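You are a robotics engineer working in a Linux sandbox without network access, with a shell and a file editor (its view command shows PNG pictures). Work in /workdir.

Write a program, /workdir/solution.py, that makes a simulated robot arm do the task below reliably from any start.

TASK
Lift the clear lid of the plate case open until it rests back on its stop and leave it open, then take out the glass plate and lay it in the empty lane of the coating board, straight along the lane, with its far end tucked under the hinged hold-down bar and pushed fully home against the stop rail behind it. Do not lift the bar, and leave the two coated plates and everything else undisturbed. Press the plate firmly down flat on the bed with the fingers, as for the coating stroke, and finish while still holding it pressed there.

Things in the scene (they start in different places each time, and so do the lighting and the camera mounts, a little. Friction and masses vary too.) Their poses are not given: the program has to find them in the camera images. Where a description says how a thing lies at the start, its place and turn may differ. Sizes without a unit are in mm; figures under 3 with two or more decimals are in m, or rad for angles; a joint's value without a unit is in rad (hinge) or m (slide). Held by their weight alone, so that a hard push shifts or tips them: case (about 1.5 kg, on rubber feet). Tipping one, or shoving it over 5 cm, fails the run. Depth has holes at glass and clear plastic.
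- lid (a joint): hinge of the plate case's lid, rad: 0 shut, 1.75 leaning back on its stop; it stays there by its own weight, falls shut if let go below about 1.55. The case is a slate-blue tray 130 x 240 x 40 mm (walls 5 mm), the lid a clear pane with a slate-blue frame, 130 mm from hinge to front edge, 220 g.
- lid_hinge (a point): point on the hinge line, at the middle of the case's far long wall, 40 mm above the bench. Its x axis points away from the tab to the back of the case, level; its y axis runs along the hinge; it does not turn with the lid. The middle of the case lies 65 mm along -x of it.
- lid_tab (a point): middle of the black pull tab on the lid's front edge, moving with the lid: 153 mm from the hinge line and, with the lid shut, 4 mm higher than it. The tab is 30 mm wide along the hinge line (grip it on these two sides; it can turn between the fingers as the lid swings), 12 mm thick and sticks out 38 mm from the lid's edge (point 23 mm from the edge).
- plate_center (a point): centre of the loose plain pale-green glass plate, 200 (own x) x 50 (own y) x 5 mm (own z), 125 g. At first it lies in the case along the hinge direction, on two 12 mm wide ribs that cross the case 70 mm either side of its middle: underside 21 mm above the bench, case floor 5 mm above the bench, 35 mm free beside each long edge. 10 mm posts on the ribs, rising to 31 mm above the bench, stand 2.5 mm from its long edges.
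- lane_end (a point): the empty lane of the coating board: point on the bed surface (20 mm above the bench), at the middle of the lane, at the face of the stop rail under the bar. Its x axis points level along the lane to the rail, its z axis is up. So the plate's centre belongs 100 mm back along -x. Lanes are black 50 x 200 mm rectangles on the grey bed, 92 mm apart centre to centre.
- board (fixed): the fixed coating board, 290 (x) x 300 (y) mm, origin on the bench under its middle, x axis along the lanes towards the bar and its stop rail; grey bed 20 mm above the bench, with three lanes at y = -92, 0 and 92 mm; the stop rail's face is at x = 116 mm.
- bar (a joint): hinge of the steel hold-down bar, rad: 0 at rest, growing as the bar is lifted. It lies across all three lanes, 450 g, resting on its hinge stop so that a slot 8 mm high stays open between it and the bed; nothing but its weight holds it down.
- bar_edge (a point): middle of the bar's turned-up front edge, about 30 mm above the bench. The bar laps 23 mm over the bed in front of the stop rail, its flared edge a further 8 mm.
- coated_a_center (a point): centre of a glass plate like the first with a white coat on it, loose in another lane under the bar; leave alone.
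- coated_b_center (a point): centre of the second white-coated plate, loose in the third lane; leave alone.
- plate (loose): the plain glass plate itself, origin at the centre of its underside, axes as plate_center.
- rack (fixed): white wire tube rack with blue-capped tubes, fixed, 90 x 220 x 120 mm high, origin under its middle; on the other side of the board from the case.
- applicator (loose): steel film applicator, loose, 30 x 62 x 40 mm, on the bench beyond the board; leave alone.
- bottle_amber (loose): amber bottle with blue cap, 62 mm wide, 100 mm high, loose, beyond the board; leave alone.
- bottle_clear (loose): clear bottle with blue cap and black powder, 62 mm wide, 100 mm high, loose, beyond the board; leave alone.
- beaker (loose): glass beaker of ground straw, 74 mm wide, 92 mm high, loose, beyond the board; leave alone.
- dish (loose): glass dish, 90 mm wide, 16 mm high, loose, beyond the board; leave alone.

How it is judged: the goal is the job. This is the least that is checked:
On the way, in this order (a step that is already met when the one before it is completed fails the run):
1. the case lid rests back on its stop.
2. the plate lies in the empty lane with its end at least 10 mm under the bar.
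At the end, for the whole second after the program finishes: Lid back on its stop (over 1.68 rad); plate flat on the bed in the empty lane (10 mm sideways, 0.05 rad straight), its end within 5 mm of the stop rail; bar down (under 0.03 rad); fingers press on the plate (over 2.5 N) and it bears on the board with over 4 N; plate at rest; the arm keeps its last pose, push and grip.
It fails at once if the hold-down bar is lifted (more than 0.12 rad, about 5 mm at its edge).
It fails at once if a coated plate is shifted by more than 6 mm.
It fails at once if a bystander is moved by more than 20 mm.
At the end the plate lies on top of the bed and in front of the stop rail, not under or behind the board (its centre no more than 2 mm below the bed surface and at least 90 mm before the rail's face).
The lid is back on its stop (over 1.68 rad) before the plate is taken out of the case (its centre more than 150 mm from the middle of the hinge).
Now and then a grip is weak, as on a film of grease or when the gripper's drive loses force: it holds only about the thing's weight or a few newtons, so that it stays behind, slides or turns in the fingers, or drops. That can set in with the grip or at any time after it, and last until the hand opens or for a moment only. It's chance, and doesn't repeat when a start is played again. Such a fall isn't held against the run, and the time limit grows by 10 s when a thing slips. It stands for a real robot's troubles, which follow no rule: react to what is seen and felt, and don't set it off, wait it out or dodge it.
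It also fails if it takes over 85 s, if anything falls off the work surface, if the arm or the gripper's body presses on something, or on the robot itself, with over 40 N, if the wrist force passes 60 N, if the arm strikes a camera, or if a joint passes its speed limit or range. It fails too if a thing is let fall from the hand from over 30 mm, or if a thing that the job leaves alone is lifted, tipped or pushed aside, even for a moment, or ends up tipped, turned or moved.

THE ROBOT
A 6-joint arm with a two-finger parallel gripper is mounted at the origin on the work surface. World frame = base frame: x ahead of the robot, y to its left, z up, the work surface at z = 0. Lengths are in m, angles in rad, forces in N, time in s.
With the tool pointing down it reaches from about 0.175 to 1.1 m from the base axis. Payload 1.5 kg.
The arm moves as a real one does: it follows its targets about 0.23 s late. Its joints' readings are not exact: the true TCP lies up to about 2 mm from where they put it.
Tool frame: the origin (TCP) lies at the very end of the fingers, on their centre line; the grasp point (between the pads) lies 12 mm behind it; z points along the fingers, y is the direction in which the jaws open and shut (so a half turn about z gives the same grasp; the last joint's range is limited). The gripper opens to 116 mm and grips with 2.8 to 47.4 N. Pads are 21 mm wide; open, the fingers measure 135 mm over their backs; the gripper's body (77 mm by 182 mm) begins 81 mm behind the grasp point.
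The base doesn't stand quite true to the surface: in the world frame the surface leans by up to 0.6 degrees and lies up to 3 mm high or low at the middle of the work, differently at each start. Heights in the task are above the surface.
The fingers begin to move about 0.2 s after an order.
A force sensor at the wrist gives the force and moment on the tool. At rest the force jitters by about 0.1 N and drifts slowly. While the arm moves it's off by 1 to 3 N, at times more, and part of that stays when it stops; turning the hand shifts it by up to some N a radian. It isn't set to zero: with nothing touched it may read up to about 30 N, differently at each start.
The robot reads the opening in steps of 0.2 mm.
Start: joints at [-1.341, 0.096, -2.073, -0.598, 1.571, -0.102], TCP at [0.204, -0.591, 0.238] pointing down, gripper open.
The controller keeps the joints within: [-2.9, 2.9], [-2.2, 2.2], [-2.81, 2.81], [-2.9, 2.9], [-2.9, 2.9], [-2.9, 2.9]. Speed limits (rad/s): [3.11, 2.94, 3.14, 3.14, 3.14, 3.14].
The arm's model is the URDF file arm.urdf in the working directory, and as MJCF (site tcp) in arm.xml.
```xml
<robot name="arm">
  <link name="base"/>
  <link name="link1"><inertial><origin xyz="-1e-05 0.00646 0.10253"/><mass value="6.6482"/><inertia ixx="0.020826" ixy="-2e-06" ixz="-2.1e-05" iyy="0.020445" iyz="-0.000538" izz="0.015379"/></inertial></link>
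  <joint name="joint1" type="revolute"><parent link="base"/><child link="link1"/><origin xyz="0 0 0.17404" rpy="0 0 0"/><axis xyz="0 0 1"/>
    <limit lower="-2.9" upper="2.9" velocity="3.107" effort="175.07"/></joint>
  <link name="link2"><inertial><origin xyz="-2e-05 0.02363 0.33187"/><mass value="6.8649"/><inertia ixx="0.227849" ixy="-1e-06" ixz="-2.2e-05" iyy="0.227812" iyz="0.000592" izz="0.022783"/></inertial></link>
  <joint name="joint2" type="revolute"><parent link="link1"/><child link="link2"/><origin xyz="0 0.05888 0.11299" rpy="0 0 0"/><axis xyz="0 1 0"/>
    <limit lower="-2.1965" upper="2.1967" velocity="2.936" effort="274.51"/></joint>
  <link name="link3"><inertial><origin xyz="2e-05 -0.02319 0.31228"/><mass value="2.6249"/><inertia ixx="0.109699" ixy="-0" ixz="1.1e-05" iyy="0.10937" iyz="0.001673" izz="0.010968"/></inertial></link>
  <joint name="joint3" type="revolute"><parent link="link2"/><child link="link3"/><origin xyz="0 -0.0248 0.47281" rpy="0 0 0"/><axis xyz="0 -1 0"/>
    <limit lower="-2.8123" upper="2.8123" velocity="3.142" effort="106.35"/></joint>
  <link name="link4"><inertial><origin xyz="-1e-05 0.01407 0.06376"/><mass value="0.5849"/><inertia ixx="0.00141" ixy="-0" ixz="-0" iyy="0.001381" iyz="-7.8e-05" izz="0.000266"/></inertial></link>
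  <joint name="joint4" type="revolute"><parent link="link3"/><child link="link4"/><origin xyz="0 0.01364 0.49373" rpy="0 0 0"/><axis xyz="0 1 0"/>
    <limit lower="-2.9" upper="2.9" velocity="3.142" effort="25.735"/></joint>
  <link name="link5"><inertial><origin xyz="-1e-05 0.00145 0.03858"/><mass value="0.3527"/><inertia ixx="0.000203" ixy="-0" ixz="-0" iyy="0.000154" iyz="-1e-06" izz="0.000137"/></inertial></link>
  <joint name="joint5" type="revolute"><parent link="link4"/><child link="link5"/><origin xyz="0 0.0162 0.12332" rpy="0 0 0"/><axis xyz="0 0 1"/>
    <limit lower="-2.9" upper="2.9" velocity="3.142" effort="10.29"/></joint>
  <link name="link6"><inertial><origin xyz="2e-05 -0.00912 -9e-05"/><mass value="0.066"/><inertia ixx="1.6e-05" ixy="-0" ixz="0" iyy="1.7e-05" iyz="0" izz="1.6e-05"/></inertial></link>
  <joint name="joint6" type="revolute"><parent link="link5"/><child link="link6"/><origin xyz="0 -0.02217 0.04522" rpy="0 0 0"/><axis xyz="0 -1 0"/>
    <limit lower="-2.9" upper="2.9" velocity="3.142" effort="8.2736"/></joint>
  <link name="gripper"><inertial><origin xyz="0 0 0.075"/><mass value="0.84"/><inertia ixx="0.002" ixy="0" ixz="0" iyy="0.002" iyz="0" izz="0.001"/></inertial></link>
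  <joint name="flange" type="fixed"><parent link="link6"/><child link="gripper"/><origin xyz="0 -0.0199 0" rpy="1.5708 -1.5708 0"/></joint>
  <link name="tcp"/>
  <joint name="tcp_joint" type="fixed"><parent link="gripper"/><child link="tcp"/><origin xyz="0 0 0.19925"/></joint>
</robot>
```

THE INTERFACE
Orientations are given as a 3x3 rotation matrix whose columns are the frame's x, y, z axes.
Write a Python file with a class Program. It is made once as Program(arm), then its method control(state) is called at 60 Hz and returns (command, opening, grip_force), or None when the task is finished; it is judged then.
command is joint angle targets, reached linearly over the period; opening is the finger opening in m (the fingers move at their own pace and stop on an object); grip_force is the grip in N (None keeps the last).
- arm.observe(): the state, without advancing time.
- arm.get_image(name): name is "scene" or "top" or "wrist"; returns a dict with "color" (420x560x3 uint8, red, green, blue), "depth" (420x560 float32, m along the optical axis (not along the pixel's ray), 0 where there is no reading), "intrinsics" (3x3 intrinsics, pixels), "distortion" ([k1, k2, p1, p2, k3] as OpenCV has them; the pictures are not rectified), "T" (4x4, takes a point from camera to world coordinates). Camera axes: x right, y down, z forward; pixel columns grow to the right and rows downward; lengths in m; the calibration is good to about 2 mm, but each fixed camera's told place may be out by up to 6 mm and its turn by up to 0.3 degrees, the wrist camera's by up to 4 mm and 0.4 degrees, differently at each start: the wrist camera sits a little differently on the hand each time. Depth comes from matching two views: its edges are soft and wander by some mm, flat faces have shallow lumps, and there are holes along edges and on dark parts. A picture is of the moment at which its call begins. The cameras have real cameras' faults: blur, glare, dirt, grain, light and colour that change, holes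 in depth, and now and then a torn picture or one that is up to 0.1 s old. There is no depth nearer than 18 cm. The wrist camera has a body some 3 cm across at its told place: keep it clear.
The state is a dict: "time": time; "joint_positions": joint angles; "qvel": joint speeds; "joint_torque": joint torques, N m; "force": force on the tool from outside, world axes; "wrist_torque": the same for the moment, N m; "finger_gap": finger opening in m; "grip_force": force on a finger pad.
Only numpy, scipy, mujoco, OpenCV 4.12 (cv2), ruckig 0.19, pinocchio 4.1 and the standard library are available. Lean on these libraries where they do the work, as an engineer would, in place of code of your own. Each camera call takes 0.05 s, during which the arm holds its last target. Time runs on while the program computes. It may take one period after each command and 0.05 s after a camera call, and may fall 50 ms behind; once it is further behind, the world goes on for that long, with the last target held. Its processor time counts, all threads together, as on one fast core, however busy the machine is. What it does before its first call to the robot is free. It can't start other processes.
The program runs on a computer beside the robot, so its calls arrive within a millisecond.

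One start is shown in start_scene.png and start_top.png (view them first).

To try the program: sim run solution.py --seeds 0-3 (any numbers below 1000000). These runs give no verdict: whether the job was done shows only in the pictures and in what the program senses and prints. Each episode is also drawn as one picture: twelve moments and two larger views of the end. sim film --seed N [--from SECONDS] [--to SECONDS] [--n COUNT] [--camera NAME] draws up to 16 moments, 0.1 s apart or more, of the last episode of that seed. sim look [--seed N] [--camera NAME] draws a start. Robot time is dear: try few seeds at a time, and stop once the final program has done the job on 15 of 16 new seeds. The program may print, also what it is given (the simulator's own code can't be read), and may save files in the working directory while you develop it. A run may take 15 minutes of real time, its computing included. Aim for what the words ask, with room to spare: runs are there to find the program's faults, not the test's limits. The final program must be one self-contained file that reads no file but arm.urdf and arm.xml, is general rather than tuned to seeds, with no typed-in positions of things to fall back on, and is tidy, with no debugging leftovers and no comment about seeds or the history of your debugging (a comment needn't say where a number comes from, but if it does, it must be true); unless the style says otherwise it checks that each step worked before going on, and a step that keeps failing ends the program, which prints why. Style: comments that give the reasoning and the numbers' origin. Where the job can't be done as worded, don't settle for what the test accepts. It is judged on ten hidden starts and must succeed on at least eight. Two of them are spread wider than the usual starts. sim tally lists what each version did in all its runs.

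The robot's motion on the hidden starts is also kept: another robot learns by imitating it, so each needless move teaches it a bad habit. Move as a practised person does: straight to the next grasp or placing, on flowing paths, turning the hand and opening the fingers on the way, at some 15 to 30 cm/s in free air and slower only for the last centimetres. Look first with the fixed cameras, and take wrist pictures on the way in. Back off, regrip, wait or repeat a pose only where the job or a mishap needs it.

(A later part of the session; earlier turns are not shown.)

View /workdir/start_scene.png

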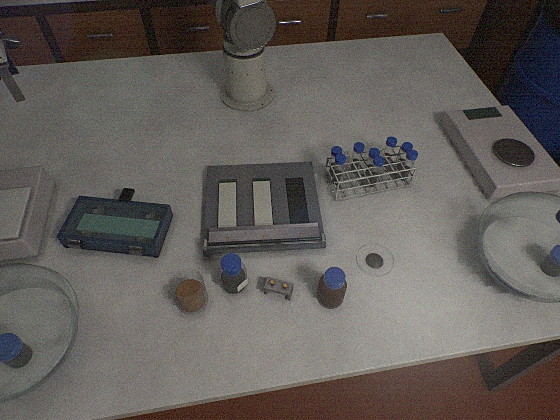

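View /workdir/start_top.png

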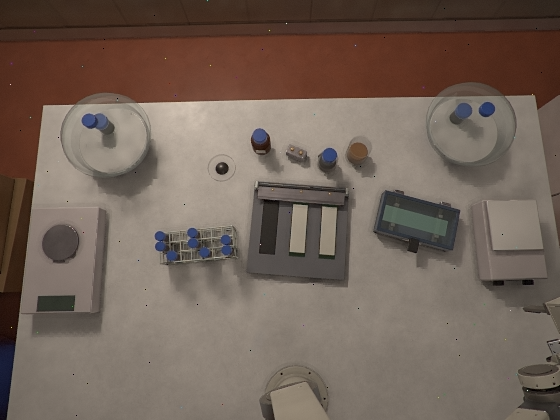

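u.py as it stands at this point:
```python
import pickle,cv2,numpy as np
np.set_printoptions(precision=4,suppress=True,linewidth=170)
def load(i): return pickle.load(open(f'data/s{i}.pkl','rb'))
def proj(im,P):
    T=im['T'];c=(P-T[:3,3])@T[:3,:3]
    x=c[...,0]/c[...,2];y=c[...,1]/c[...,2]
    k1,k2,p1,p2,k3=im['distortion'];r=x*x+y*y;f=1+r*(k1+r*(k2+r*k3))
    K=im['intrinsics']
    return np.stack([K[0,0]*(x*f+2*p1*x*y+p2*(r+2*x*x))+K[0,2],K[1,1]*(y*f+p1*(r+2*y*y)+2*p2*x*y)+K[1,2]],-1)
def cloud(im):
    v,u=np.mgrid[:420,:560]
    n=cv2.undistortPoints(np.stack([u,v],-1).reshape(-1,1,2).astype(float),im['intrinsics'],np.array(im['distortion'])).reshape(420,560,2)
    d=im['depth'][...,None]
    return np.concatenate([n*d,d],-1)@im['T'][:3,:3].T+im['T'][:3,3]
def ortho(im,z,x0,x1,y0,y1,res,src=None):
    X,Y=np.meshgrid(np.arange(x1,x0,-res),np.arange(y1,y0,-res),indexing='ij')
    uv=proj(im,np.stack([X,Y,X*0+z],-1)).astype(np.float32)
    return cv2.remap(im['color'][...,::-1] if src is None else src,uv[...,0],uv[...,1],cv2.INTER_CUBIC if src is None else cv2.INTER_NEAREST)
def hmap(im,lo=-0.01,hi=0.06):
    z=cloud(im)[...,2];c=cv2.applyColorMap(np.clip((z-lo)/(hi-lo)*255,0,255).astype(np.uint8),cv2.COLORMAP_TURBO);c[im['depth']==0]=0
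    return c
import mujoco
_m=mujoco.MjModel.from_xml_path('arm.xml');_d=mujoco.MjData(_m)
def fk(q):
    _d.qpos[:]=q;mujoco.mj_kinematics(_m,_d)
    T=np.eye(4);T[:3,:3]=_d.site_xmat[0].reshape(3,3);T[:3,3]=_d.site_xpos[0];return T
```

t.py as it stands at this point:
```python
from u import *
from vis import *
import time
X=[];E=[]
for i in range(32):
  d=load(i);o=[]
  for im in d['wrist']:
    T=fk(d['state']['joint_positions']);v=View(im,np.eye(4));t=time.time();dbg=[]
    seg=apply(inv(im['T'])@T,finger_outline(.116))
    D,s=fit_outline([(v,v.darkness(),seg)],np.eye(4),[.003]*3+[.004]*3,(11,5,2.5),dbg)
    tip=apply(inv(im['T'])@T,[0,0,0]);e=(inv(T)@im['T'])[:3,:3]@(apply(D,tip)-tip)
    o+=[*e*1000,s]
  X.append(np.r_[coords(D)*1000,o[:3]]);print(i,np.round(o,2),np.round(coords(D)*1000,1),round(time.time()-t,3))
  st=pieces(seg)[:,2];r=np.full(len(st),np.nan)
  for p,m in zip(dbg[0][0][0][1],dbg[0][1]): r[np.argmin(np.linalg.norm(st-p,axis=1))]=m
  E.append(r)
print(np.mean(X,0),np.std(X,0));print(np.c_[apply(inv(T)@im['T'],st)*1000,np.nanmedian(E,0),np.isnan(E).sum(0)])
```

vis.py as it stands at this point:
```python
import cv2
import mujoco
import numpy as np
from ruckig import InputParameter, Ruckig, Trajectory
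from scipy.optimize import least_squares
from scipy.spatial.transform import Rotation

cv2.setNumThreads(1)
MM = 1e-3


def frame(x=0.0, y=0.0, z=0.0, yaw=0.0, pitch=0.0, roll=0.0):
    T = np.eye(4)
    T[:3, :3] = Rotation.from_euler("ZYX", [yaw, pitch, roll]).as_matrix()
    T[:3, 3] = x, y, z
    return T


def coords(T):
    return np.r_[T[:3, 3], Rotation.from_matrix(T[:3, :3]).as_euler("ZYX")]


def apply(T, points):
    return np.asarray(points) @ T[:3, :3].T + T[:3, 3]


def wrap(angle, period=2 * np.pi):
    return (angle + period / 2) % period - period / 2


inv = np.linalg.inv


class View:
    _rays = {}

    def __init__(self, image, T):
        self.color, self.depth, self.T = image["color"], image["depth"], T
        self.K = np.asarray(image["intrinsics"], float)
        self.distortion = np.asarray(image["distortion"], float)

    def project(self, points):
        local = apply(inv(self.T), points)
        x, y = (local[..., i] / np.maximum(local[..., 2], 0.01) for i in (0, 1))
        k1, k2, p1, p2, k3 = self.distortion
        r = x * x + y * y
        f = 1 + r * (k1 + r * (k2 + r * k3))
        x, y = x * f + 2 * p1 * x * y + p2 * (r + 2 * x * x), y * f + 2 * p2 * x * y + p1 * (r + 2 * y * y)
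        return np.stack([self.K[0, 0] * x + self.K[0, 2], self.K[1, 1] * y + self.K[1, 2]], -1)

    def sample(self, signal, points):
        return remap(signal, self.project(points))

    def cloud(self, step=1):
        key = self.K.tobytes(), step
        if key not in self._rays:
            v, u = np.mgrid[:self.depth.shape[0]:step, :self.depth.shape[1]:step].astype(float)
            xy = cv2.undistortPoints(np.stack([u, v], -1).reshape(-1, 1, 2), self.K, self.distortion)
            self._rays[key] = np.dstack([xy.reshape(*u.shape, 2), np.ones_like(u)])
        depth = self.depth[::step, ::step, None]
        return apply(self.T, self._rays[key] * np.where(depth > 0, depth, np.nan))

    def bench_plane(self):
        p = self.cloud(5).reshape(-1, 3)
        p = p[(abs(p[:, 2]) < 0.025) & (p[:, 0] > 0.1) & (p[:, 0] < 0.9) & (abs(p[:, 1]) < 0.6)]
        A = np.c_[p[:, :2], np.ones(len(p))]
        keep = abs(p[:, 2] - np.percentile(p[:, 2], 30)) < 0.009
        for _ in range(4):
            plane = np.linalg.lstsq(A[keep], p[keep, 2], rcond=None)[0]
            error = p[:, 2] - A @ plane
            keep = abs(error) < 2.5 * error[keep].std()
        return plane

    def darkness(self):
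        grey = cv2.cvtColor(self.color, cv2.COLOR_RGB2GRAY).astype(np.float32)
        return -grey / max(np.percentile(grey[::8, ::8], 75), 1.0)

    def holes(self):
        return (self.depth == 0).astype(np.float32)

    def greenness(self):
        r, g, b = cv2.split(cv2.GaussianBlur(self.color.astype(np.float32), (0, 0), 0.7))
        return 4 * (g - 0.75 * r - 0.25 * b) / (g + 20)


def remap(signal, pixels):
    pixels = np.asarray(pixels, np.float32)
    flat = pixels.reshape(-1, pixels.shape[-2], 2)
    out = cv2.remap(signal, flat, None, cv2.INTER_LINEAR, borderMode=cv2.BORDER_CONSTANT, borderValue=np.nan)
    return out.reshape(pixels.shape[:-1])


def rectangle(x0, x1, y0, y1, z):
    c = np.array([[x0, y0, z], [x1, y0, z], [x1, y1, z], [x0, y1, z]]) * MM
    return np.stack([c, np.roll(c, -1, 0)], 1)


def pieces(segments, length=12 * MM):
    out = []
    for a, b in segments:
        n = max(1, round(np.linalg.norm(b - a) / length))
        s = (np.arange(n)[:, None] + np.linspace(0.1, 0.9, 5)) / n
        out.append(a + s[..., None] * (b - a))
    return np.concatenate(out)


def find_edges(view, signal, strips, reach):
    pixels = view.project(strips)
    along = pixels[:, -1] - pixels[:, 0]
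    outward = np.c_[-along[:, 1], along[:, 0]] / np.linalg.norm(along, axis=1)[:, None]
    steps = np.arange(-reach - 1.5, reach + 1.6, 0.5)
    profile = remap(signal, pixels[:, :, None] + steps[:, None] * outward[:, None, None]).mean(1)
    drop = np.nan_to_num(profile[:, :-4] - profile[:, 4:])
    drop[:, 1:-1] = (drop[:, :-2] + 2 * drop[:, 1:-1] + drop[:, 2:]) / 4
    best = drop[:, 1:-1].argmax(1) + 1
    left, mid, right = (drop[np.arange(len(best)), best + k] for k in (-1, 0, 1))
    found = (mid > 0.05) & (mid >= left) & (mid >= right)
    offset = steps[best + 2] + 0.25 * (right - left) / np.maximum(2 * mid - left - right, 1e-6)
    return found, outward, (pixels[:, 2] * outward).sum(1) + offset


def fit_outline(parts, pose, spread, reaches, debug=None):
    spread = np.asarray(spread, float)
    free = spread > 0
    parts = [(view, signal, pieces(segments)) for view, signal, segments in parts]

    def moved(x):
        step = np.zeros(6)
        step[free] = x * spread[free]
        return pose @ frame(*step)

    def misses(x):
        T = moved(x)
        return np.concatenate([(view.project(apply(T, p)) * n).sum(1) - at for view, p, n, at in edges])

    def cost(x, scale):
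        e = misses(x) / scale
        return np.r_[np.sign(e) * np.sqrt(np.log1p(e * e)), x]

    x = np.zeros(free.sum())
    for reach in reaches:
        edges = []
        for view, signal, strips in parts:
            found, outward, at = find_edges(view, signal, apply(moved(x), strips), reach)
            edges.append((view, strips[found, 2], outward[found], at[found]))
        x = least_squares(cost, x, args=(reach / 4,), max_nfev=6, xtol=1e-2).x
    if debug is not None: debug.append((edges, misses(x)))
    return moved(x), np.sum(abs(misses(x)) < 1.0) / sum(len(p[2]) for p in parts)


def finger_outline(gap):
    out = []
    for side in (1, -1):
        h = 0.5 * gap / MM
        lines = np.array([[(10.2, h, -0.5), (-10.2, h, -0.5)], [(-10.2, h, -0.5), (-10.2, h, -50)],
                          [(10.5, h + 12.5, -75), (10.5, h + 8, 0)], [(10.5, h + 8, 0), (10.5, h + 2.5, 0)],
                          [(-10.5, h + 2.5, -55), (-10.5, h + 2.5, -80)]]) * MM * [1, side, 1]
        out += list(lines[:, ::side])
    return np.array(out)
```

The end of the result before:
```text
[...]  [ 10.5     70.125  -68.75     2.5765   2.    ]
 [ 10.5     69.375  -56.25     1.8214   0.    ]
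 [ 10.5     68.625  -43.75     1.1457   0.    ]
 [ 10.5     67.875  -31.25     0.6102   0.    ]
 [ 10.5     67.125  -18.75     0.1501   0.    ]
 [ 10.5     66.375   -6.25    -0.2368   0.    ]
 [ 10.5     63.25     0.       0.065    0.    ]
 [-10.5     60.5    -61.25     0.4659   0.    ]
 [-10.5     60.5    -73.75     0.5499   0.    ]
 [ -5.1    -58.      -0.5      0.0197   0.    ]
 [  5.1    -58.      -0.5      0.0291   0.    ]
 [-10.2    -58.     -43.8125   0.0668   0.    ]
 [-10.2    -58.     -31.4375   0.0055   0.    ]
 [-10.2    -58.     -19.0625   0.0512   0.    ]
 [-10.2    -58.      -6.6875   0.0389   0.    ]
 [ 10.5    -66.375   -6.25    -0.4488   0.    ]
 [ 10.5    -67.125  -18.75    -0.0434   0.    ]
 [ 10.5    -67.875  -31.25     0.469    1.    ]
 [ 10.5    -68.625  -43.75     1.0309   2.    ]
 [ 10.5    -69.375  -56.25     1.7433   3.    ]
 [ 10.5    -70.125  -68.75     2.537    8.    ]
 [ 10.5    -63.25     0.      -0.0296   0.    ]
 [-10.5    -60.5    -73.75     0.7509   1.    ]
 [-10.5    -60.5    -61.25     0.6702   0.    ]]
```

```bash
cd /workdir; python3 - <<'E'
s=open('vis.py').read()
s=s.replace("(10.5, h + 12.5, -75), (10.5, h + 8, 0)], [(10.5, h + 8, 0)","(10.5, h + 10.3, -75), (10.5, h + 8.5, 0)], [(10.5, h + 8.5, 0)").replace("(-10.5, h + 2.5, -55), (-10.5, h + 2.5, -80)","(-10.5, h + 3, -55), (-10.5, h + 3, -80)")
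s+='''

class Failure(Exception):
    pass


LID_STOP = 1.75
LANES = (-92, 0, 92)
DOWN = np.diag([1.0, -1.0, -1.0, 1.0])


def ground_grid(z):
    x, y = np.meshgrid(np.arange(0.15, 0.9, 0.002), np.arange(-0.7, 0.7, 0.002))
    return np.dstack([x, y, np.full_like(x, z)])


def rectangles(mask, opening):
    mask = cv2.morphologyEx(mask.astype(np.uint8), cv2.MORPH_OPEN, cv2.getStructuringElement(cv2.MORPH_ELLIPSE, (opening, opening)))
    for contour in cv2.findContours(mask, cv2.RETR_EXTERNAL, cv2.CHAIN_APPROX_SIMPLE)[0]:
        (u, v), (a, b), angle = cv2.minAreaRect(contour)
        if a < b:
            a, b, angle = b, a, angle + 90
        yield 0.15 + 0.002 * u, -0.7 + 0.002 * v, np.radians(angle), 2 * a, 2 * b


def patch(x0, x1, y0, y1, z):
    x, y = np.meshgrid(np.linspace(x0, x1, 7), np.linspace(y0, y1, 7))
    return np.dstack([x, y, np.full_like(x, z)]) * MM


def find_case(view):
    dark = view.darkness()
    for x, y, angle, length, width in rectangles(view.sample(view.holes(), ground_grid(0.046)) > 0.5, 9):
        if abs(length - 220) < 20 and abs(width - 110) < 15:
            options = [frame(x, y, 0, wrap(angle + s * np.pi / 2)) @ frame(0.065) for s in (1, -1)]
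            case = max(options, key=lambda T: view.sample(dark, apply(T, patch(-163, -148, -10, 10, 50))).mean())
            return fit_case(view, case)[0]


def fit_case(view, case, debug=None):
    parts = [(view, view.holes(), rectangle(-120, -10, -110, 110, 46))]
    return fit_outline(parts, case, [0.01, 0.01, 0, 0.05, 0, 0], (12, 3), debug)


def find_board(view):
    height = view.cloud()[..., 2].astype(np.float32)
    ortho = view.sample(height, ground_grid(0.02))
    mask = cv2.morphologyEx(((ortho > 0.011) & (ortho < 0.04)).astype(np.uint8), cv2.MORPH_CLOSE, np.ones((5, 5)))
    for x, y, angle, length, width in rectangles(mask, 21):
        if abs(length - 305) < 25 and abs(width - 295) < 25:
            options = [frame(x, y, 0, wrap(angle + k * np.pi / 2)) for k in range(4)]
            return max(options, key=lambda T: np.nanmedian(view.sample(height, apply(T, patch(95, 125, -120, 120, 33)))))


def fit_board(view, board, lane, debug=None):
    dark = view.darkness()
    bed = rectangle(-145, 80, -150, 150, 20)[[0, 2, 3]]
    black = rectangle(-84, 75, lane - 25, lane + 25, 20)[[0, 2, 3]]
    coats = np.concatenate([rectangle(-65, 65, y - 23.5, y + 23.5, 25.5)[[0, 2]] for y in LANES if y != lane])
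    parts = [(view, dark, np.concatenate([bed, black])), (view, -dark, coats)]
    return fit_outline(parts, board, [0.01, 0.01, 0, 0.05, 0, 0], (10, 3), debug)


def mean_pose(poses, average=np.median):
    offsets = [coords(inv(poses[0]) @ T) for T in poses]
    return poses[0] @ frame(*average(offsets, axis=0))


def survey(images):
    views = [View(image, image["T"]) for image in images]
    planes = [v.bench_plane() for v in views]
    tilt = lambda p: frame(z=p[2], pitch=-p[0], roll=p[1])
    bench = tilt(np.mean(planes, 0))
    for v, p in zip(views, planes):
        # level about the middle of the work
        v.T = inv(tilt(p)) @ v.T
    cases = [T for T in map(find_case, views) if T is not None]
    boards = [T for T in map(find_board, views) if T is not None]
    board = mean_pose(boards)
    shade = [sum(v.sample(v.darkness(), apply(board, patch(-50, 50, y - 12, y + 12, 22))).mean() for v in views) for y in LANES]
    lane = LANES[np.argmax(shade)]
    fits = [fit_board(v, board, lane) for v in views]
    return bench, cases, fits, lane, views
'''
open('vis.py','w').write(s)
E
cat > t.py <<'E'
from u import *
from vis import *
import time
D=[]
for i in range(32):
    d=load(i);t=time.time();bench,cases,fits,lane,views=survey([d['top'][0],d['scene'][0]]);t=time.time()-t
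    c=mean_pose(cases);b=mean_pose([f[0] for f in fits]);k=[0,1,3]
    dc=coords(cases[0])[k]-coords(cases[1])[k];db=coords(fits[0][0])[k]-coords(fits[1][0])[k]
    lid=np.array([[x,y,0] for x in(.0165,.031) for y in(-.12,.12)]);L=apply(inv(b)@c,lid)*1000;L=L[np.argmin(abs(L[:,1]))]
    print(i,coords(c)[k],coords(b)[k],lane,np.round(dc*1000),np.round(db*1000),np.round([f[1] for f in fits],2),np.round(L[:2]),round(t,2))
E
python3 t.py
```

```text
0 [ 0.4615  0.4234 -1.7347] [ 0.5389 -0.0096 -0.1384] 0 [  129.   -20. -3142.] [-3.  1. -4.] [0.86 0.88] [-17. 384.] 0.29
1 [ 0.4535 -0.3349  0.1885] [0.53   0.0213 0.1272] 92 [-7.  9. -2.] [-8.  5. -4.] [0.86 0.85] [ -98. -222.] 0.25
2 [ 0.4733  0.3613 -0.1448] [ 0.5088 -0.0058 -0.1141] 92 [ 9. -6. -2.] [ 5. -3.  1.] [0.82 0.88] [-50. 240.] 0.19
3 [ 0.5196 -0.3497 -0.1826] [ 0.495  -0.0132  0.0229] -92 [-3. -4. -1.] [-15.  -3.  -4.] [0.8  0.87] [  57. -223.] 0.24
4 [ 0.4703 -0.3785 -1.4929] [ 0.5564  0.0011 -0.1207] 0 [ 130.   11. 3138.] [ 2.  1. -1.] [0.96 0.83] [  81. -380.] 0.25
5 [0.5147 0.4186 0.3244] [ 0.5518  0.0101 -0.0594] -92 [ 1.  3. -8.] [-3.  3. -6.] [0.86 0.88] [ -1. 300.] 0.23
6 [0.4927 0.3654 1.8316] [ 0.532 -0.008 -0.033] -92 [ 124.   36. 3142.] [-1.  2. -1.] [0.99 0.99] [-171.  353.] 0.22
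7 [ 0.4709  0.3239 -0.0643] [ 0.5263  0.0171 -0.0737] 0 [ 1. -7.  3.] [-16.  -3.   9.] [0.78 0.86] [-60. 182.] 0.22
8 [ 0.5822 -0.3002 -0.0998] [0.5201 0.0158 0.0794] 0 [-8. -1. -0.] [-9. -1. -3.] [0.86 0.94] [  74. -205.] 0.23
9 [ 0.4832 -0.315   1.6952] [ 0.5568 -0.0058  0.0773] -92 [ 133.   17. 3142.] [ 4.  2. -3.] [0.86 0.88] [  21. -266.] 0.21
10 [0.4451 0.3427 1.298 ] [ 0.4988  0.0184 -0.1   ] 92 [  119.   -38. -3137.] [-6. -3. -1.] [0.86 0.82] [ 35. 313.] 0.19
11 [ 0.4729 -0.4053 -1.9871] [ 0.4997 -0.0023 -0.1282] 92 [  111.   -46. -3147.] [-6.  7. -5.] [0.99 0.98] [ -95. -385.] 0.22
12 [0.599  0.372  0.0451] [ 0.5109  0.0203 -0.0893] 0 [-5.  7. -1.] [-11.   7.   5.] [0.82 0.87] [ 89. 241.] 0.23
13 [ 0.5258 -0.4061 -0.0049] [ 0.5543  0.0169 -0.0682] 0 [10.  6.  4.] [9. 5. 2.] [0.86 0.88] [  24. -302.] 0.22
14 [0.4389 0.4527 0.4828] [ 0.5459 -0.0011  0.1034] 92 [-0.  1.  3.] [-13.  -1.   2.] [0.8  0.96] [  0. 357.] 0.2
15 [ 0.5711 -0.3483  0.1816] [ 0.5355  0.0152 -0.1299] 0 [ 6. -0.  2.] [-5. -1.  2.] [0.81 0.9 ] [  75. -232.] 0.21
16 [ 0.4758 -0.3647 -0.0856] [ 0.5314 -0.0026 -0.0442] 0 [-8. -8.  0.] [-9. -9. -2.] [0.86 0.88] [ -18. -245.] 0.22
17 [ 0.5536 -0.3003  0.3308] [ 0.5353  0.0043 -0.0011] -92 [-10.   2.  -4.] [-11.   4.  -2.] [0.86 0.88] [   9. -181.] 0.22
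18 [0.5688 0.3862 0.1497] [ 0.5265  0.0111 -0.119 ] 0 [-5.  1.  0.] [-4. -1.  0.] [0.96 0.9 ] [ 45. 266.] 0.19
19 [ 0.6222 -0.3364  0.02  ] [ 0.5238  0.0214 -0.119 ] 0 [9. 2. 2.] [5. 4. 5.] [0.86 0.88] [ 154. -221.] 0.21
20 [ 0.4971 -0.3741 -0.4808] [ 0.5142 -0.0032  0.0065] -92 [-0. -2. -1.] [-2. -3.  6.] [0.89 0.94] [  51. -272.] 0.24
21 [ 0.5303  0.4267 -0.1027] [ 0.547   0.0079 -0.1133] 0 [5. 6. 0.] [-8.  7. -0.] [0.79 0.88] [-46. 294.] 0.23
22 [ 0.5568  0.3688 -0.1084] [ 0.5041 -0.0112  0.0395] 92 [  6. -11.  -2.] [-9. -6. -4.] [0.8  0.86] [ 81. 254.] 0.22
23 [0.4559 0.4055 0.187 ] [ 0.5355  0.0057 -0.1109] 0 [ 5. -2.  1.] [-12.  -3.  -4.] [0.82 0.99] [-72. 279.] 0.21
24 [ 0.4735 -0.3942 -0.0479] [0.5126 0.0007 0.0027] 92 [-4.  5.  2.] [-9.  4. -7.] [0.74 0.88] [ -18. -276.] 0.2
25 [ 0.4869  0.3778 -0.1225] [ 0.4943 -0.0207 -0.0383] 92 [-6.  4.  3.] [-18.   2.   5.] [0.77 0.87] [ -2. 276.] 0.23
26 [ 0.4119  0.3416 -1.1479] [ 0.5269 -0.0092  0.059 ] 92 [ 112.   53. 3137.] [-8.  0. -8.] [0.96 0.99] [-195.  285.] 0.21
27 [0.4449 0.3831 0.4664] [ 0.5391 -0.0072 -0.0501] 92 [-4. -3.  1.] [-24.  -4.  -1.] [0.93 1.  ] [-40. 289.] 0.23
28 [ 0.5403 -0.4248 -0.3157] [ 0.5426  0.0232 -0.1294] 0 [ 2. -1.  6.] [-18.   0.   5.] [0.77 0.87] [  94. -330.] 0.22
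29 [ 0.5402 -0.3555 -0.4329] [ 0.4965 -0.0015 -0.0656] 0 [-5.  2.  2.] [-17.   3.  -1.] [0.72 0.93] [ 125. -244.] 0.22
30 [0.4894 0.3263 1.3119] [ 0.5102 -0.0039  0.0253] 92 [  114.   -38. -3140.] [-13.  -4.   2.] [0.83 0.88] [107. 313.] 0.22
31 [ 0.5436  0.3543 -0.0504] [ 0.5594 -0.0178 -0.008 ] 92 [ 7.  3. -1.] [ 5.  5. -7.] [0.89 0.84] [  7. 251.] 0.21
```

```bash
cd /workdir; python3 - <<'E'
s=open('vis.py').read()
s=s.replace("""case = max(options, key=lambda T: view.sample(dark, apply(T, patch(-163, -148, -10, 10, 50))).mean())""",
"""shade = lambda T, y: view.sample(dark, apply(T, patch(-163, -148, y - 8, y + 8, 48))).mean()
            case = max(options, key=lambda T: 2 * shade(T, 0) - shade(T, 32) - shade(T, -32))""")
s=s.replace("np.concatenate([bed, black])","black").replace("    bed = rectangle(-145, 80, -150, 150, 20)[[0, 2, 3]]\n","")
s=s.replace("rectangle(-65, 65, y - 23.5, y + 23.5, 25.5)[[0, 2]]","rectangle(-74, 65, y - 23.5, y + 23.5, 25.5)[[0, 2, 3]]")
open('vis.py','w').write(s)
s+='''

PERIOD = 1 / 60
LEAD = 0.11
DELAY = 0.11


class Stroke:
    def __init__(self, path, length, speed, start):
        request = InputParameter(1)
        request.target_position = [length]
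        request.max_velocity, request.max_acceleration, request.max_jerk = [speed], [0.8], [5.0]
        self.timing = Trajectory(1)
        Ruckig(1).calculate(request, self.timing)
        self.path, self.length, self.start = path, length, start
        self.end = start + self.timing.duration

    def share(self, t):
        return self.timing.at_time(np.clip(t - self.start, 0, self.timing.duration))[0][0] / self.length

    def offset(self, t):
        return self.path(self.share(t)) - self.path(0.0)


class Hand:
    def __init__(self, arm):
        self.arm = arm
        self.model = mujoco.MjModel.from_xml_path("arm.xml")
        self.data = mujoco.MjData(self.model)
        self.bench = np.eye(4)
        self.state = arm.observe()
        self.q = np.array(self.state["joint_positions"])
        self.clock = 0.0
        self.force = np.array(self.state["force"])
        self.opening, self.grip = self.state["finger_gap"], 8.0
        self.hold(self.pose)

    def tool(self, q):
        self.data.qpos[:] = q
        mujoco.mj_kinematics(self.model, self.data)
        T = np.eye(4)
        T[:3, :3], T[:3, 3] = self.data.site("tcp").xmat.reshape(3, 3), self.data.site("tcp").xpos
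        return T

    def solve(self, pose, q, rounds=3):
        want, J = self.bench @ frame(*pose) @ DOWN, np.zeros((6, 6))
        for _ in range(rounds):
            T = self.tool(q)
            mujoco.mj_comPos(self.model, self.data)
            mujoco.mj_jacSite(self.model, self.data, J[:3], J[3:], self.data.site("tcp").id)
            error = np.r_[want[:3, 3] - T[:3, 3], Rotation.from_matrix(want[:3, :3] @ T[:3, :3].T).as_rotvec()]
            q = q + np.linalg.solve(J.T @ J + 1e-6 * np.eye(6), J.T @ error)
        return np.clip(q, self.model.jnt_range[:, 0] + 0.02, self.model.jnt_range[:, 1] - 0.02)

    @property
    def pose(self):
        return coords(inv(self.bench) @ self.tool(self.state["joint_positions"]) @ DOWN)

    @property
    def gap(self):
        return self.state["finger_gap"]

    def sense(self, state):
        self.clock += min(state["time"] - self.state["time"], 0.1)
        self.state = state
        self.force += 0.5 * (state["force"] - self.force)

    def target(self, t):
        return self.base + sum(stroke.offset(t) for stroke in self.strokes)

    def led_target(self):
        now, before = self.target(self.clock + PERIOD), self.target(self.clock)
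        return now + LEAD * (now - before) / PERIOD

    def command(self):
        for stroke in [s for s in self.strokes if s.end < self.clock]:
            self.base = self.base + stroke.offset(stroke.end)
            self.strokes.remove(stroke)
        self.q = self.solve(self.led_target(), self.q)
        return self.q, self.opening, self.grip

    def hold(self, pose):
        self.base, self.goal, self.strokes = pose.copy(), pose.copy(), []

    def follow(self, path, speed):
        steps = np.diff([path(s) for s in np.linspace(0, 1, 13)], axis=0)
        length = max(np.linalg.norm(steps[:, :3], axis=1).sum(), 0.2 * np.linalg.norm(steps[:, 3:], axis=1).sum(), 1e-5)
        stroke = Stroke(path, length, speed, self.clock)
        self.strokes.append(stroke)
        self.goal = self.goal + path(1.0) - path(0.0)
        return stroke

    def shift(self, change, speed):
        return self.follow(lambda s: s * change, speed)

    def move(self, T, speed):
        return self.shift(coords(T) - self.goal, speed)

    def until(self, time, stop=lambda: False):
        while self.clock < time:
            if stop():
                return True
            yield
        return False

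    def pause(self, seconds, stop=lambda: False):
        return (yield from self.until(self.clock + seconds, stop))

    def arrive(self, stop=lambda: False):
        return (yield from self.until(max([s.end for s in self.strokes], default=self.clock) + DELAY, stop))

    def fingers(self, opening):
        self.opening = opening
        yield from self.pause(1.5, lambda: abs(self.gap - opening) < 1.5 * MM)

    def close_on(self, width):
        self.opening = width - 20 * MM
        yield from self.pause(0.25)
        yield from self.pause(1.2, lambda: self.state["grip_force"] > 0.7 * self.grip and self.gap < width + 3 * MM or self.gap < width - 8 * MM)
        yield from self.pause(0.08)
        return abs(self.gap - width) < 3 * MM

    def feel(self, direction, distance, threshold, speed=0.012):
        zero = self.force.copy()
        self.shift(np.r_[distance * np.asarray(direction), 0, 0, 0], speed)
        touched = yield from self.arrive(lambda: (zero - self.force) @ direction > threshold)
        if touched:
            self.hold(np.r_[self.pose[:3], self.goal[3:]])
        return touched


def lid_points():
    u, y = np.meshgrid(np.arange(5, 131, 5), np.arange(-120, 121, 5))
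    pane = np.c_[-u.ravel(), y.ravel(), np.zeros(u.size)]
    u, y = np.meshgrid(np.arange(133, 169, 5), np.arange(-15, 16, 5))
    tab = np.c_[-u.ravel(), y.ravel(), np.full(u.size, -2)]
    return apply(frame(z=0.04, pitch=LID_STOP), np.r_[pane, tab] * MM)


HAND_BOXES = np.array([[(-23, -91, 112), (23, 91, 199)], [(-54, -25, 93), (-23, 25, 199)], [(62, -8, 159), (102, 32, 199)]]) * MM


def clearance(T, boxes, points):
    local = apply(inv(T), points)[:, None]
    out = np.maximum(boxes[:, 0] - local, local - boxes[:, 1])
    return (np.linalg.norm(np.maximum(out, 0), axis=2) + np.minimum(out.max(2), 0)).min()


def fit_plate(view, plate, debug=None):
    parts = [(view, view.holes(), rectangle(-100, 100, -25, 25, 2))]
    return fit_outline(parts, plate, [0.01, 0.01, 0, 0.05, 0, 0], (12, 3), debug)


class Program:
    def __init__(self, arm):
        self.arm, self.hand = arm, Hand(arm)
        self.steps = self.job()

    def control(self, state):
        self.hand.sense(state)
        try:
            next(self.steps)
        except StopIteration:
            return None
        except Failure as why:
            print("Stopped:", why)
            return None
        self.hand.sense(self.arm.observe())
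        return self.hand.command()

    def note(self, *a):
        print("%.2f" % self.hand.state["time"], *[np.round(x, 4) if not isinstance(x, str) else x for x in a])

    def wrist(self):
        image = self.arm.get_image("wrist")
        return View(image, inv(self.hand.bench) @ image["T"] @ self.mount)

    def job(self):
        hand = self.hand
        bench, cases, fits, self.lane, views = survey([self.arm.get_image(n) for n in ("top", "scene")])
        self.case, self.board = mean_pose(cases), mean_pose([f[0] for f in fits])
        image = self.arm.get_image("wrist")
        view = View(image, np.eye(4))
        seg = apply(inv(image["T"]) @ hand.tool(hand.state["joint_positions"]), finger_outline(hand.gap))
        D, score = fit_outline([(view, view.darkness(), seg)], np.eye(4), [0.003] * 3 + [0.004] * 3, (11, 5, 2.5))
        self.mount = inv(D)
        hand.bench = bench
        hand.sense(self.arm.observe())
        hand.hold(hand.pose)
        self.note("survey", coords(self.case), coords(self.board), self.lane, score)

        # lid
        hand.opening = 0.06
        stroke = hand.move(self.case @ frame(-0.153, 0, 0.125), 0.3)
        yield from hand.until(stroke.end - 0.25)
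        hand.move(self.case @ frame(-0.153, 0, 0.032), 0.1)
        yield from hand.until(stroke.end + 0.05)
        found = []
        for _ in range(3):
            view = self.wrist()
            guess = self.case.copy()
            guess[2, 3] = view.bench_plane() @ [*guess[:2, 3], 1]
            T, score = fit_case(view, guess)
            self.note("case", coords(T), score)
            found.append(T)
            yield from hand.pause(0.1)
        self.case = case = mean_pose(found)
        hand.move(case @ frame(-0.153, 0, 0.032), 0.1)
        yield from hand.arrive()
        self.wrist()
        self.note("tab", (yield from hand.close_on(0.03)), hand.gap)
        yaw = coords(case)[3]
        arc = hand.follow(lambda s: np.r_[apply(case @ frame(z=0.04, pitch=s * 1.735), [-0.153, 0, 0.004]), yaw, 0, 0], 0.2)
        yield from hand.arrive()
        self.note("lid up", hand.gap)
        hand.opening = 0.07
        self.wrist()
        yield from hand.pause(1, lambda: hand.gap > 0.036)

        # plate
        side = 1 if wrap(np.arctan2(case[1, 3], case[0, 3]) - yaw) > 0 else -1
        plate = case @ frame(-0.065, 0, 0.0235, side * np.pi / 2)
        lid = apply(case, lid_points())
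        for lean in np.radians(np.arange(0, 15, 0.5)):
            grasp = frame(roll=-side * lean) @ frame(z=-0.006)
            if clearance(plate @ grasp, HAND_BOXES, lid) > 0.006:
                break
        self.note("lean", np.degrees(lean))
        change = coords(frame(z=0.105) @ plate @ grasp) - hand.goal
        hand.shift(change * [1, 1, 0, 0, 0, 0], 0.2)
        yield from hand.pause(0.3)
        stroke = hand.shift(change * [0, 0, 1, 1, 1, 1], 0.32)
        yield from hand.until(stroke.end - 0.2)
        hand.move(plate @ grasp, 0.1)
        yield from hand.until(stroke.end + 0.05)
        found = []
        for _ in range(3):
            view = self.wrist()
            guess = plate.copy()
            guess[2, 3] = view.bench_plane() @ [*guess[:2, 3], 1] + 0.0235
            T, score = fit_plate(view, guess)
            self.note("plate", coords(inv(case) @ T), score)
            found.append(T)
            yield from hand.pause(0.1)
        plate = mean_pose(found)
        hand.move(plate @ grasp, 0.1)
        yield from hand.arrive()
        self.wrist()
        self.note("plate grip", (yield from hand.close_on(0.05)), hand.gap)
        stroke = hand.shift(np.array([0, 0, 0.058, 0, 0, 0]), 0.15)
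        yield from hand.until(stroke.end - 0.35)
        lane = self.board @ frame(-0.032, self.lane * MM, 0.02)
        a, b = hand.goal.copy(), coords(lane @ frame(z=0.055))
        p1, p2 = a[:3] - 0.1 * case[:3, 0], b[:3] - 0.1 * lane[:3, 0]
        def carry(s):
            turn = s * s * (3 - 2 * s)
            return np.r_[(1 - s) ** 3 * a[:3] + 3 * s * (1 - s) ** 2 * p1 + 3 * s * s * (1 - s) * p2 + s ** 3 * b[:3], a[3:] + turn * (b[3:] - a[3:])]
        stroke = hand.follow(carry, 0.22)
        yield from hand.until(stroke.end - 0.2)
        hand.move(lane @ frame(z=0.007), 0.06)
        yield from hand.until(stroke.end + 0.05)
        found = []
        for _ in range(3):
            view = self.wrist()
            guess = self.board.copy()
            guess[2, 3] = view.bench_plane() @ [*guess[:2, 3], 1]
            T, score = fit_board(view, guess, self.lane)
            self.note("board", coords(T), score)
            found.append(T)
            yield from hand.pause(0.1)
        self.board = mean_pose(found)
        lane = self.board @ frame(-0.032, self.lane * MM, 0.02)
        hand.move(lane @ frame(z=0.005), 0.06)
        yield from hand.arrive()
        touched = yield from hand.feel([0, 0, -1], 0.012, 4)
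        self.note("bed", touched, coords(inv(lane) @ frame(*hand.pose)), hand.gap)
        hand.shift(np.array([0, 0, 0.001, 0, 0, 0]), 0.02)
        yield from hand.fingers(0.056)
        yield from hand.pause(0.1)
        self.wrist()
        self.note("regrip", (yield from hand.close_on(0.05)), hand.gap)
        ahead = lane[:3, 0]
        hand.shift(np.r_[0.042 * ahead, 0, 0, 0], 0.05)
        yield from hand.arrive()
        touched = yield from hand.feel(ahead, 0.014, 4)
        self.note("rail", touched, coords(inv(self.board) @ frame(*hand.pose)), hand.gap)
        yield from hand.fingers(0.056)
        hand.shift(np.array([0, 0, 0.008, 0, 0, 0]), 0.05)
        self.wrist()
        yield from hand.arrive()
        yield from hand.fingers(0.024)
        touched = yield from hand.feel([0, 0, -1], 0.012, 6, 0.008)
        self.note("press", touched, coords(inv(lane) @ frame(*hand.pose)))
        for _ in range(4):
            yield from hand.pause(0.3)
            hand.shift(np.array([0, 0, -0.0002, 0, 0, 0]), 0.02)
        yield from hand.pause(0.5)
        self.wrist()
'''
open('proto.py','w').write(s)
E
cat > wrap.txt <<'E'


# ---- development wrapper: logs everything
import pickle as _pk
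_Base = Program
class _Arm:
    def __init__(s, arm): s.arm=arm; s.ims=[]
    def observe(s): return s.arm.observe()
    def get_image(s, n):
        st=s.arm.observe(); im=s.arm.get_image(n); s.ims.append((n,st,im)); return im
class Program(_Base):
    def __init__(s, arm):
        s._a=_Arm(arm); s._log=[]; super().__init__(s._a)
    def _dump(s):
        keep={k:v for k,v in vars(s).items() if isinstance(v,(np.ndarray,int,float))}
        keep['bench']=s.hand.bench
        _pk.dump((s._log,s._a.ims,keep),open('/workdir/data/r%s.pkl'%TAG,'wb'))
    def control(s, st):
        try: out=super().control(st)
        except Exception: s._dump(); raise
        h=s.hand
        s._log.append(np.r_[st['time'],h.pose,h.target(h.clock),st['force'],st['wrist_torque'],st['finger_gap'],st['grip_force'],h.opening,st['qvel'],st['joint_positions']])
        if out is None: s._dump()
        return out
E
cat > dev.sh <<'E'
#!/bin/bash
# usage: dev.sh program seed...
p=$1; shift
for s in "$@"; do (cat $p; cat wrap.txt; [ -n "$EXTRA" ] && cat $EXTRA; echo "TAG='$s'") > dev_$s.py; sim run dev_$s.py --seeds $s; rm dev_$s.py; done
E
chmod +x dev.sh; python3 t.py | cut -c1-140; ./dev.sh proto.py 3
```

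```text
0 [ 0.5256  0.4128 -0.1639] [ 0.5409 -0.0099 -0.1386] 0 [ 0.  2. -0.] [ 0.  0. -2.] [1. 1.] [-46. 296.] 0.31
1 [ 0.4535 -0.3349  0.1885] [0.531  0.0215 0.1299] 92 [-7.  9. -2.] [-6.  6. -3.] [1. 1.] [ -99. -222.] 0.21
2 [ 0.4733  0.3613 -0.1448] [ 0.5115 -0.0059 -0.1121] 92 [ 9. -6. -2.] [ 9. -3. -0.] [1. 1.] [-52. 240.] 0.21
3 [ 0.5196 -0.3497 -0.1826] [ 0.5024 -0.0129  0.0212] -92 [-3. -4. -1.] [-2. -3. -2.] [1. 1.] [  50. -223.] 0.2
4 [ 0.5351 -0.3734  0.0779] [ 0.558   0.001  -0.1189] 0 [ 0.  1. -3.] [ 3.  1. -4.] [1.   0.98] [  29. -251.] 0.21
5 [0.5147 0.4186 0.3244] [ 0.5528  0.0102 -0.0627] -92 [ 1.  3. -8.] [-2.  3. -7.] [1. 1.] [ -3. 300.] 0.2
6 [0.5555 0.3822 0.2608] [ 0.5336 -0.008  -0.0367] -92 [-1.  3.  0.] [-1.  1.  2.] [1. 1.] [ 58. 281.] 0.21
7 [ 0.4709  0.3239 -0.0643] [ 0.5367  0.0165 -0.0768] 0 [ 1. -7.  3.] [ 3. -4.  5.] [1. 1.] [-71. 182.] 0.22
8 [ 0.5822 -0.3002 -0.0998] [0.5211 0.016  0.08  ] 0 [-8. -1. -0.] [-7. -1. -2.] [1. 1.] [  73. -205.] 0.2
9 [ 0.5477 -0.307   0.1244] [ 0.558  -0.0055  0.0739] -92 [4. 1. 1.] [ 6.  1. -2.] [1. 1.] [  -8. -178.] 0.21
10 [ 0.5076  0.325  -0.2727] [ 0.5001  0.0183 -0.0975] 92 [-6. -3.  5.] [-4. -3.  0.] [1. 1.] [-13. 182.] 0.22
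11 [ 0.5325 -0.4314 -0.4163] [ 0.5003 -0.0025 -0.1275] 92 [-8.  6. -6.] [-5.  6. -5.] [1. 1.] [ 136. -311.] 0.21
12 [0.599  0.372  0.0451] [ 0.5149  0.0198 -0.0909] 0 [-5.  7. -1.] [-4.  6. -0.] [1. 1.] [ 84. 242.] 0.21
13 [ 0.5258 -0.4061 -0.0049] [ 0.5559  0.0168 -0.0681] 0 [10.  6.  4.] [11.  5.  2.] [1. 1.] [  22. -302.] 0.23
14 [0.4389 0.4527 0.4828] [ 0.5537 -0.0003  0.1068] 92 [-0.  1.  3.] [2. 1. 4.] [1. 1.] [ -6. 357.] 0.24
15 [ 0.5711 -0.3483  0.1816] [ 0.5413  0.0144 -0.1284] 0 [ 6. -0.  2.] [ 5. -3.  5.] [1. 1.] [  69. -232.] 0.2
16 [ 0.4758 -0.3647 -0.0856] [ 0.5334 -0.0027 -0.0437] 0 [-8. -8.  0.] [-7. -9. -2.] [1. 1.] [ -20. -245.] 0.21
17 [ 0.5536 -0.3003  0.3308] [ 0.5368  0.0042 -0.0051] -92 [-10.   2.  -4.] [-8.  3. -3.] [1. 1.] [   8. -181.] 0.22
18 [0.5688 0.3862 0.1497] [ 0.5278  0.0111 -0.1179] 0 [-5.  1.  0.] [-4. -1.  0.] [1.   0.95] [ 44. 266.] 0.24
19 [ 0.6222 -0.3364  0.02  ] [ 0.5259  0.0212 -0.1201] 0 [9. 2. 2.] [9. 4. 1.] [1. 1.] [ 152. -220.] 0.23
20 [ 0.4971 -0.3741 -0.4808] [ 0.5152 -0.0033  0.0039] -92 [-0. -2. -1.] [-1. -3.  6.] [1. 1.] [  51. -272.] 0.22
21 [ 0.5303  0.4267 -0.1027] [ 0.5547  0.0072 -0.1155] 0 [5. 6. 0.] [ 5.  5. -1.] [1. 1.] [-55. 294.] 0.22
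22 [ 0.5568  0.3688 -0.1084] [ 0.5134 -0.0107  0.0441] 92 [  6. -11.  -2.] [ 7. -5. -2.] [1. 1.] [ 73. 254.] 0.24
23 [0.4559 0.4055 0.187 ] [ 0.5444  0.0047 -0.1112] 0 [ 5. -2.  1.] [ 5. -4. -4.] [1. 1.] [-81. 279.] 0.23
24 [ 0.4735 -0.3942 -0.0479] [0.5163 0.0009 0.0072] 92 [-4.  5.  2.] [-3.  4.  0.] [0.99 1.  ] [ -23. -276.] 0.21
25 [ 0.4869  0.3778 -0.1225] [ 0.5038 -0.021  -0.0332] 92 [-6.  4.  3.] [-1.  2.  8.] [1. 1.] [-10. 276.] 0.2
26 [0.4711 0.3684 0.4229] [ 0.5278 -0.0089  0.0617] 92 [-7. -0. -5.] [ -8.   0. -11.] [1. 1.] [ 25. 274.] 0.24
27 [0.4449 0.3831 0.4664] [ 0.5508 -0.0078 -0.0448] 92 [-4. -3.  1.] [-2. -5.  3.] [1. 1.] [-50. 289.] 0.21
28 [ 0.5403 -0.4248 -0.3157] [ 0.5527  0.0218 -0.1285] 0 [ 2. -1.  6.] [ 1. -2.  5.] [1. 1.] [  83. -330.] 0.21
29 [ 0.5402 -0.3555 -0.4329] [ 0.5031 -0.0018 -0.0646] 0 [-5.  2.  2.] [-5.  2.  4.] [1. 1.] [ 118. -245.] 0.21
30 [ 0.5522  0.3096 -0.2589] [ 0.5125 -0.0038  0.0298] 92 [-12.  -4.   1.] [-9. -4.  5.] [1. 1.] [ 45. 188.] 0.19
31 [ 0.5436  0.3543 -0.0504] [ 0.5608 -0.0177 -0.0045] 92 [ 7.  3. -1.] [ 6.  5. -3.] [1. 1.] [  7. 251.] 0.19
seed 3: stopped at 3.66 s: the program stopped with an error, or used up its computing time (3.66 s, 0.14 s of it while the program computed)
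  peaks (forces smoothed over 0.04 s; joint_speed as a share of its limit): {'wrist_N': 2.73, 'joint_speed': 0.17}
  printed:
    Traceback (most recent call last):
      File "/workdir/dev_3.py", line 559, in control
        try: out=super().control(st)
                 ~~~~~~~~~~~~~~~^^^^
      File "/workdir/dev_3.py", line 404, in control
        next(self.steps)
        ~~~~^^^^^^^^^^^^
      File "/workdir/dev_3.py", line 453, in job
        self.note("tab", (yield from hand.close_on(0.03)), hand.gap)
        ~~~~~~~~~^^^^^^^^^^^^^^^^^^^^^^^^^^^^^^^^^^^^^^^^^^^^^^^^^^^
      File "/workdir/dev_3.py", line 414, in note
        print("%.2f" % self.hand.state["time"], *[np.round(x, 4) if not isinstance(x, str) else x for x in a])
                                                  ~~~~~~~~^^^^^^
    numpy._core._exceptions._UFuncOutputCastingError: Cannot cast ufunc 'multiply' output from dtype('float64') to dtype('bool') with casting rule 'same_kind'
    0.29 survey [ 0.5196 -0.3496  0.     -0.1825  0.      0.    ] [ 0.5024 -0.0129  0.      0.0212  0.      0.    ] -92 1.0
    2.01 case [ 0.5176 -0.3457 -0.0041 -0.1769  0.      0.    ] 0.7222
    2.12 case [ 0.5175 -0.3461 -0.0041 -0.177   0.      0.    ] 0.6852
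    2.23 case [ 0.5175 -0.3458 -0.0041 -0.1783  0.      0.    ] 0.537
seed 3 drawn, picture: /workdir/pics/film_36_3.png
1 run
```

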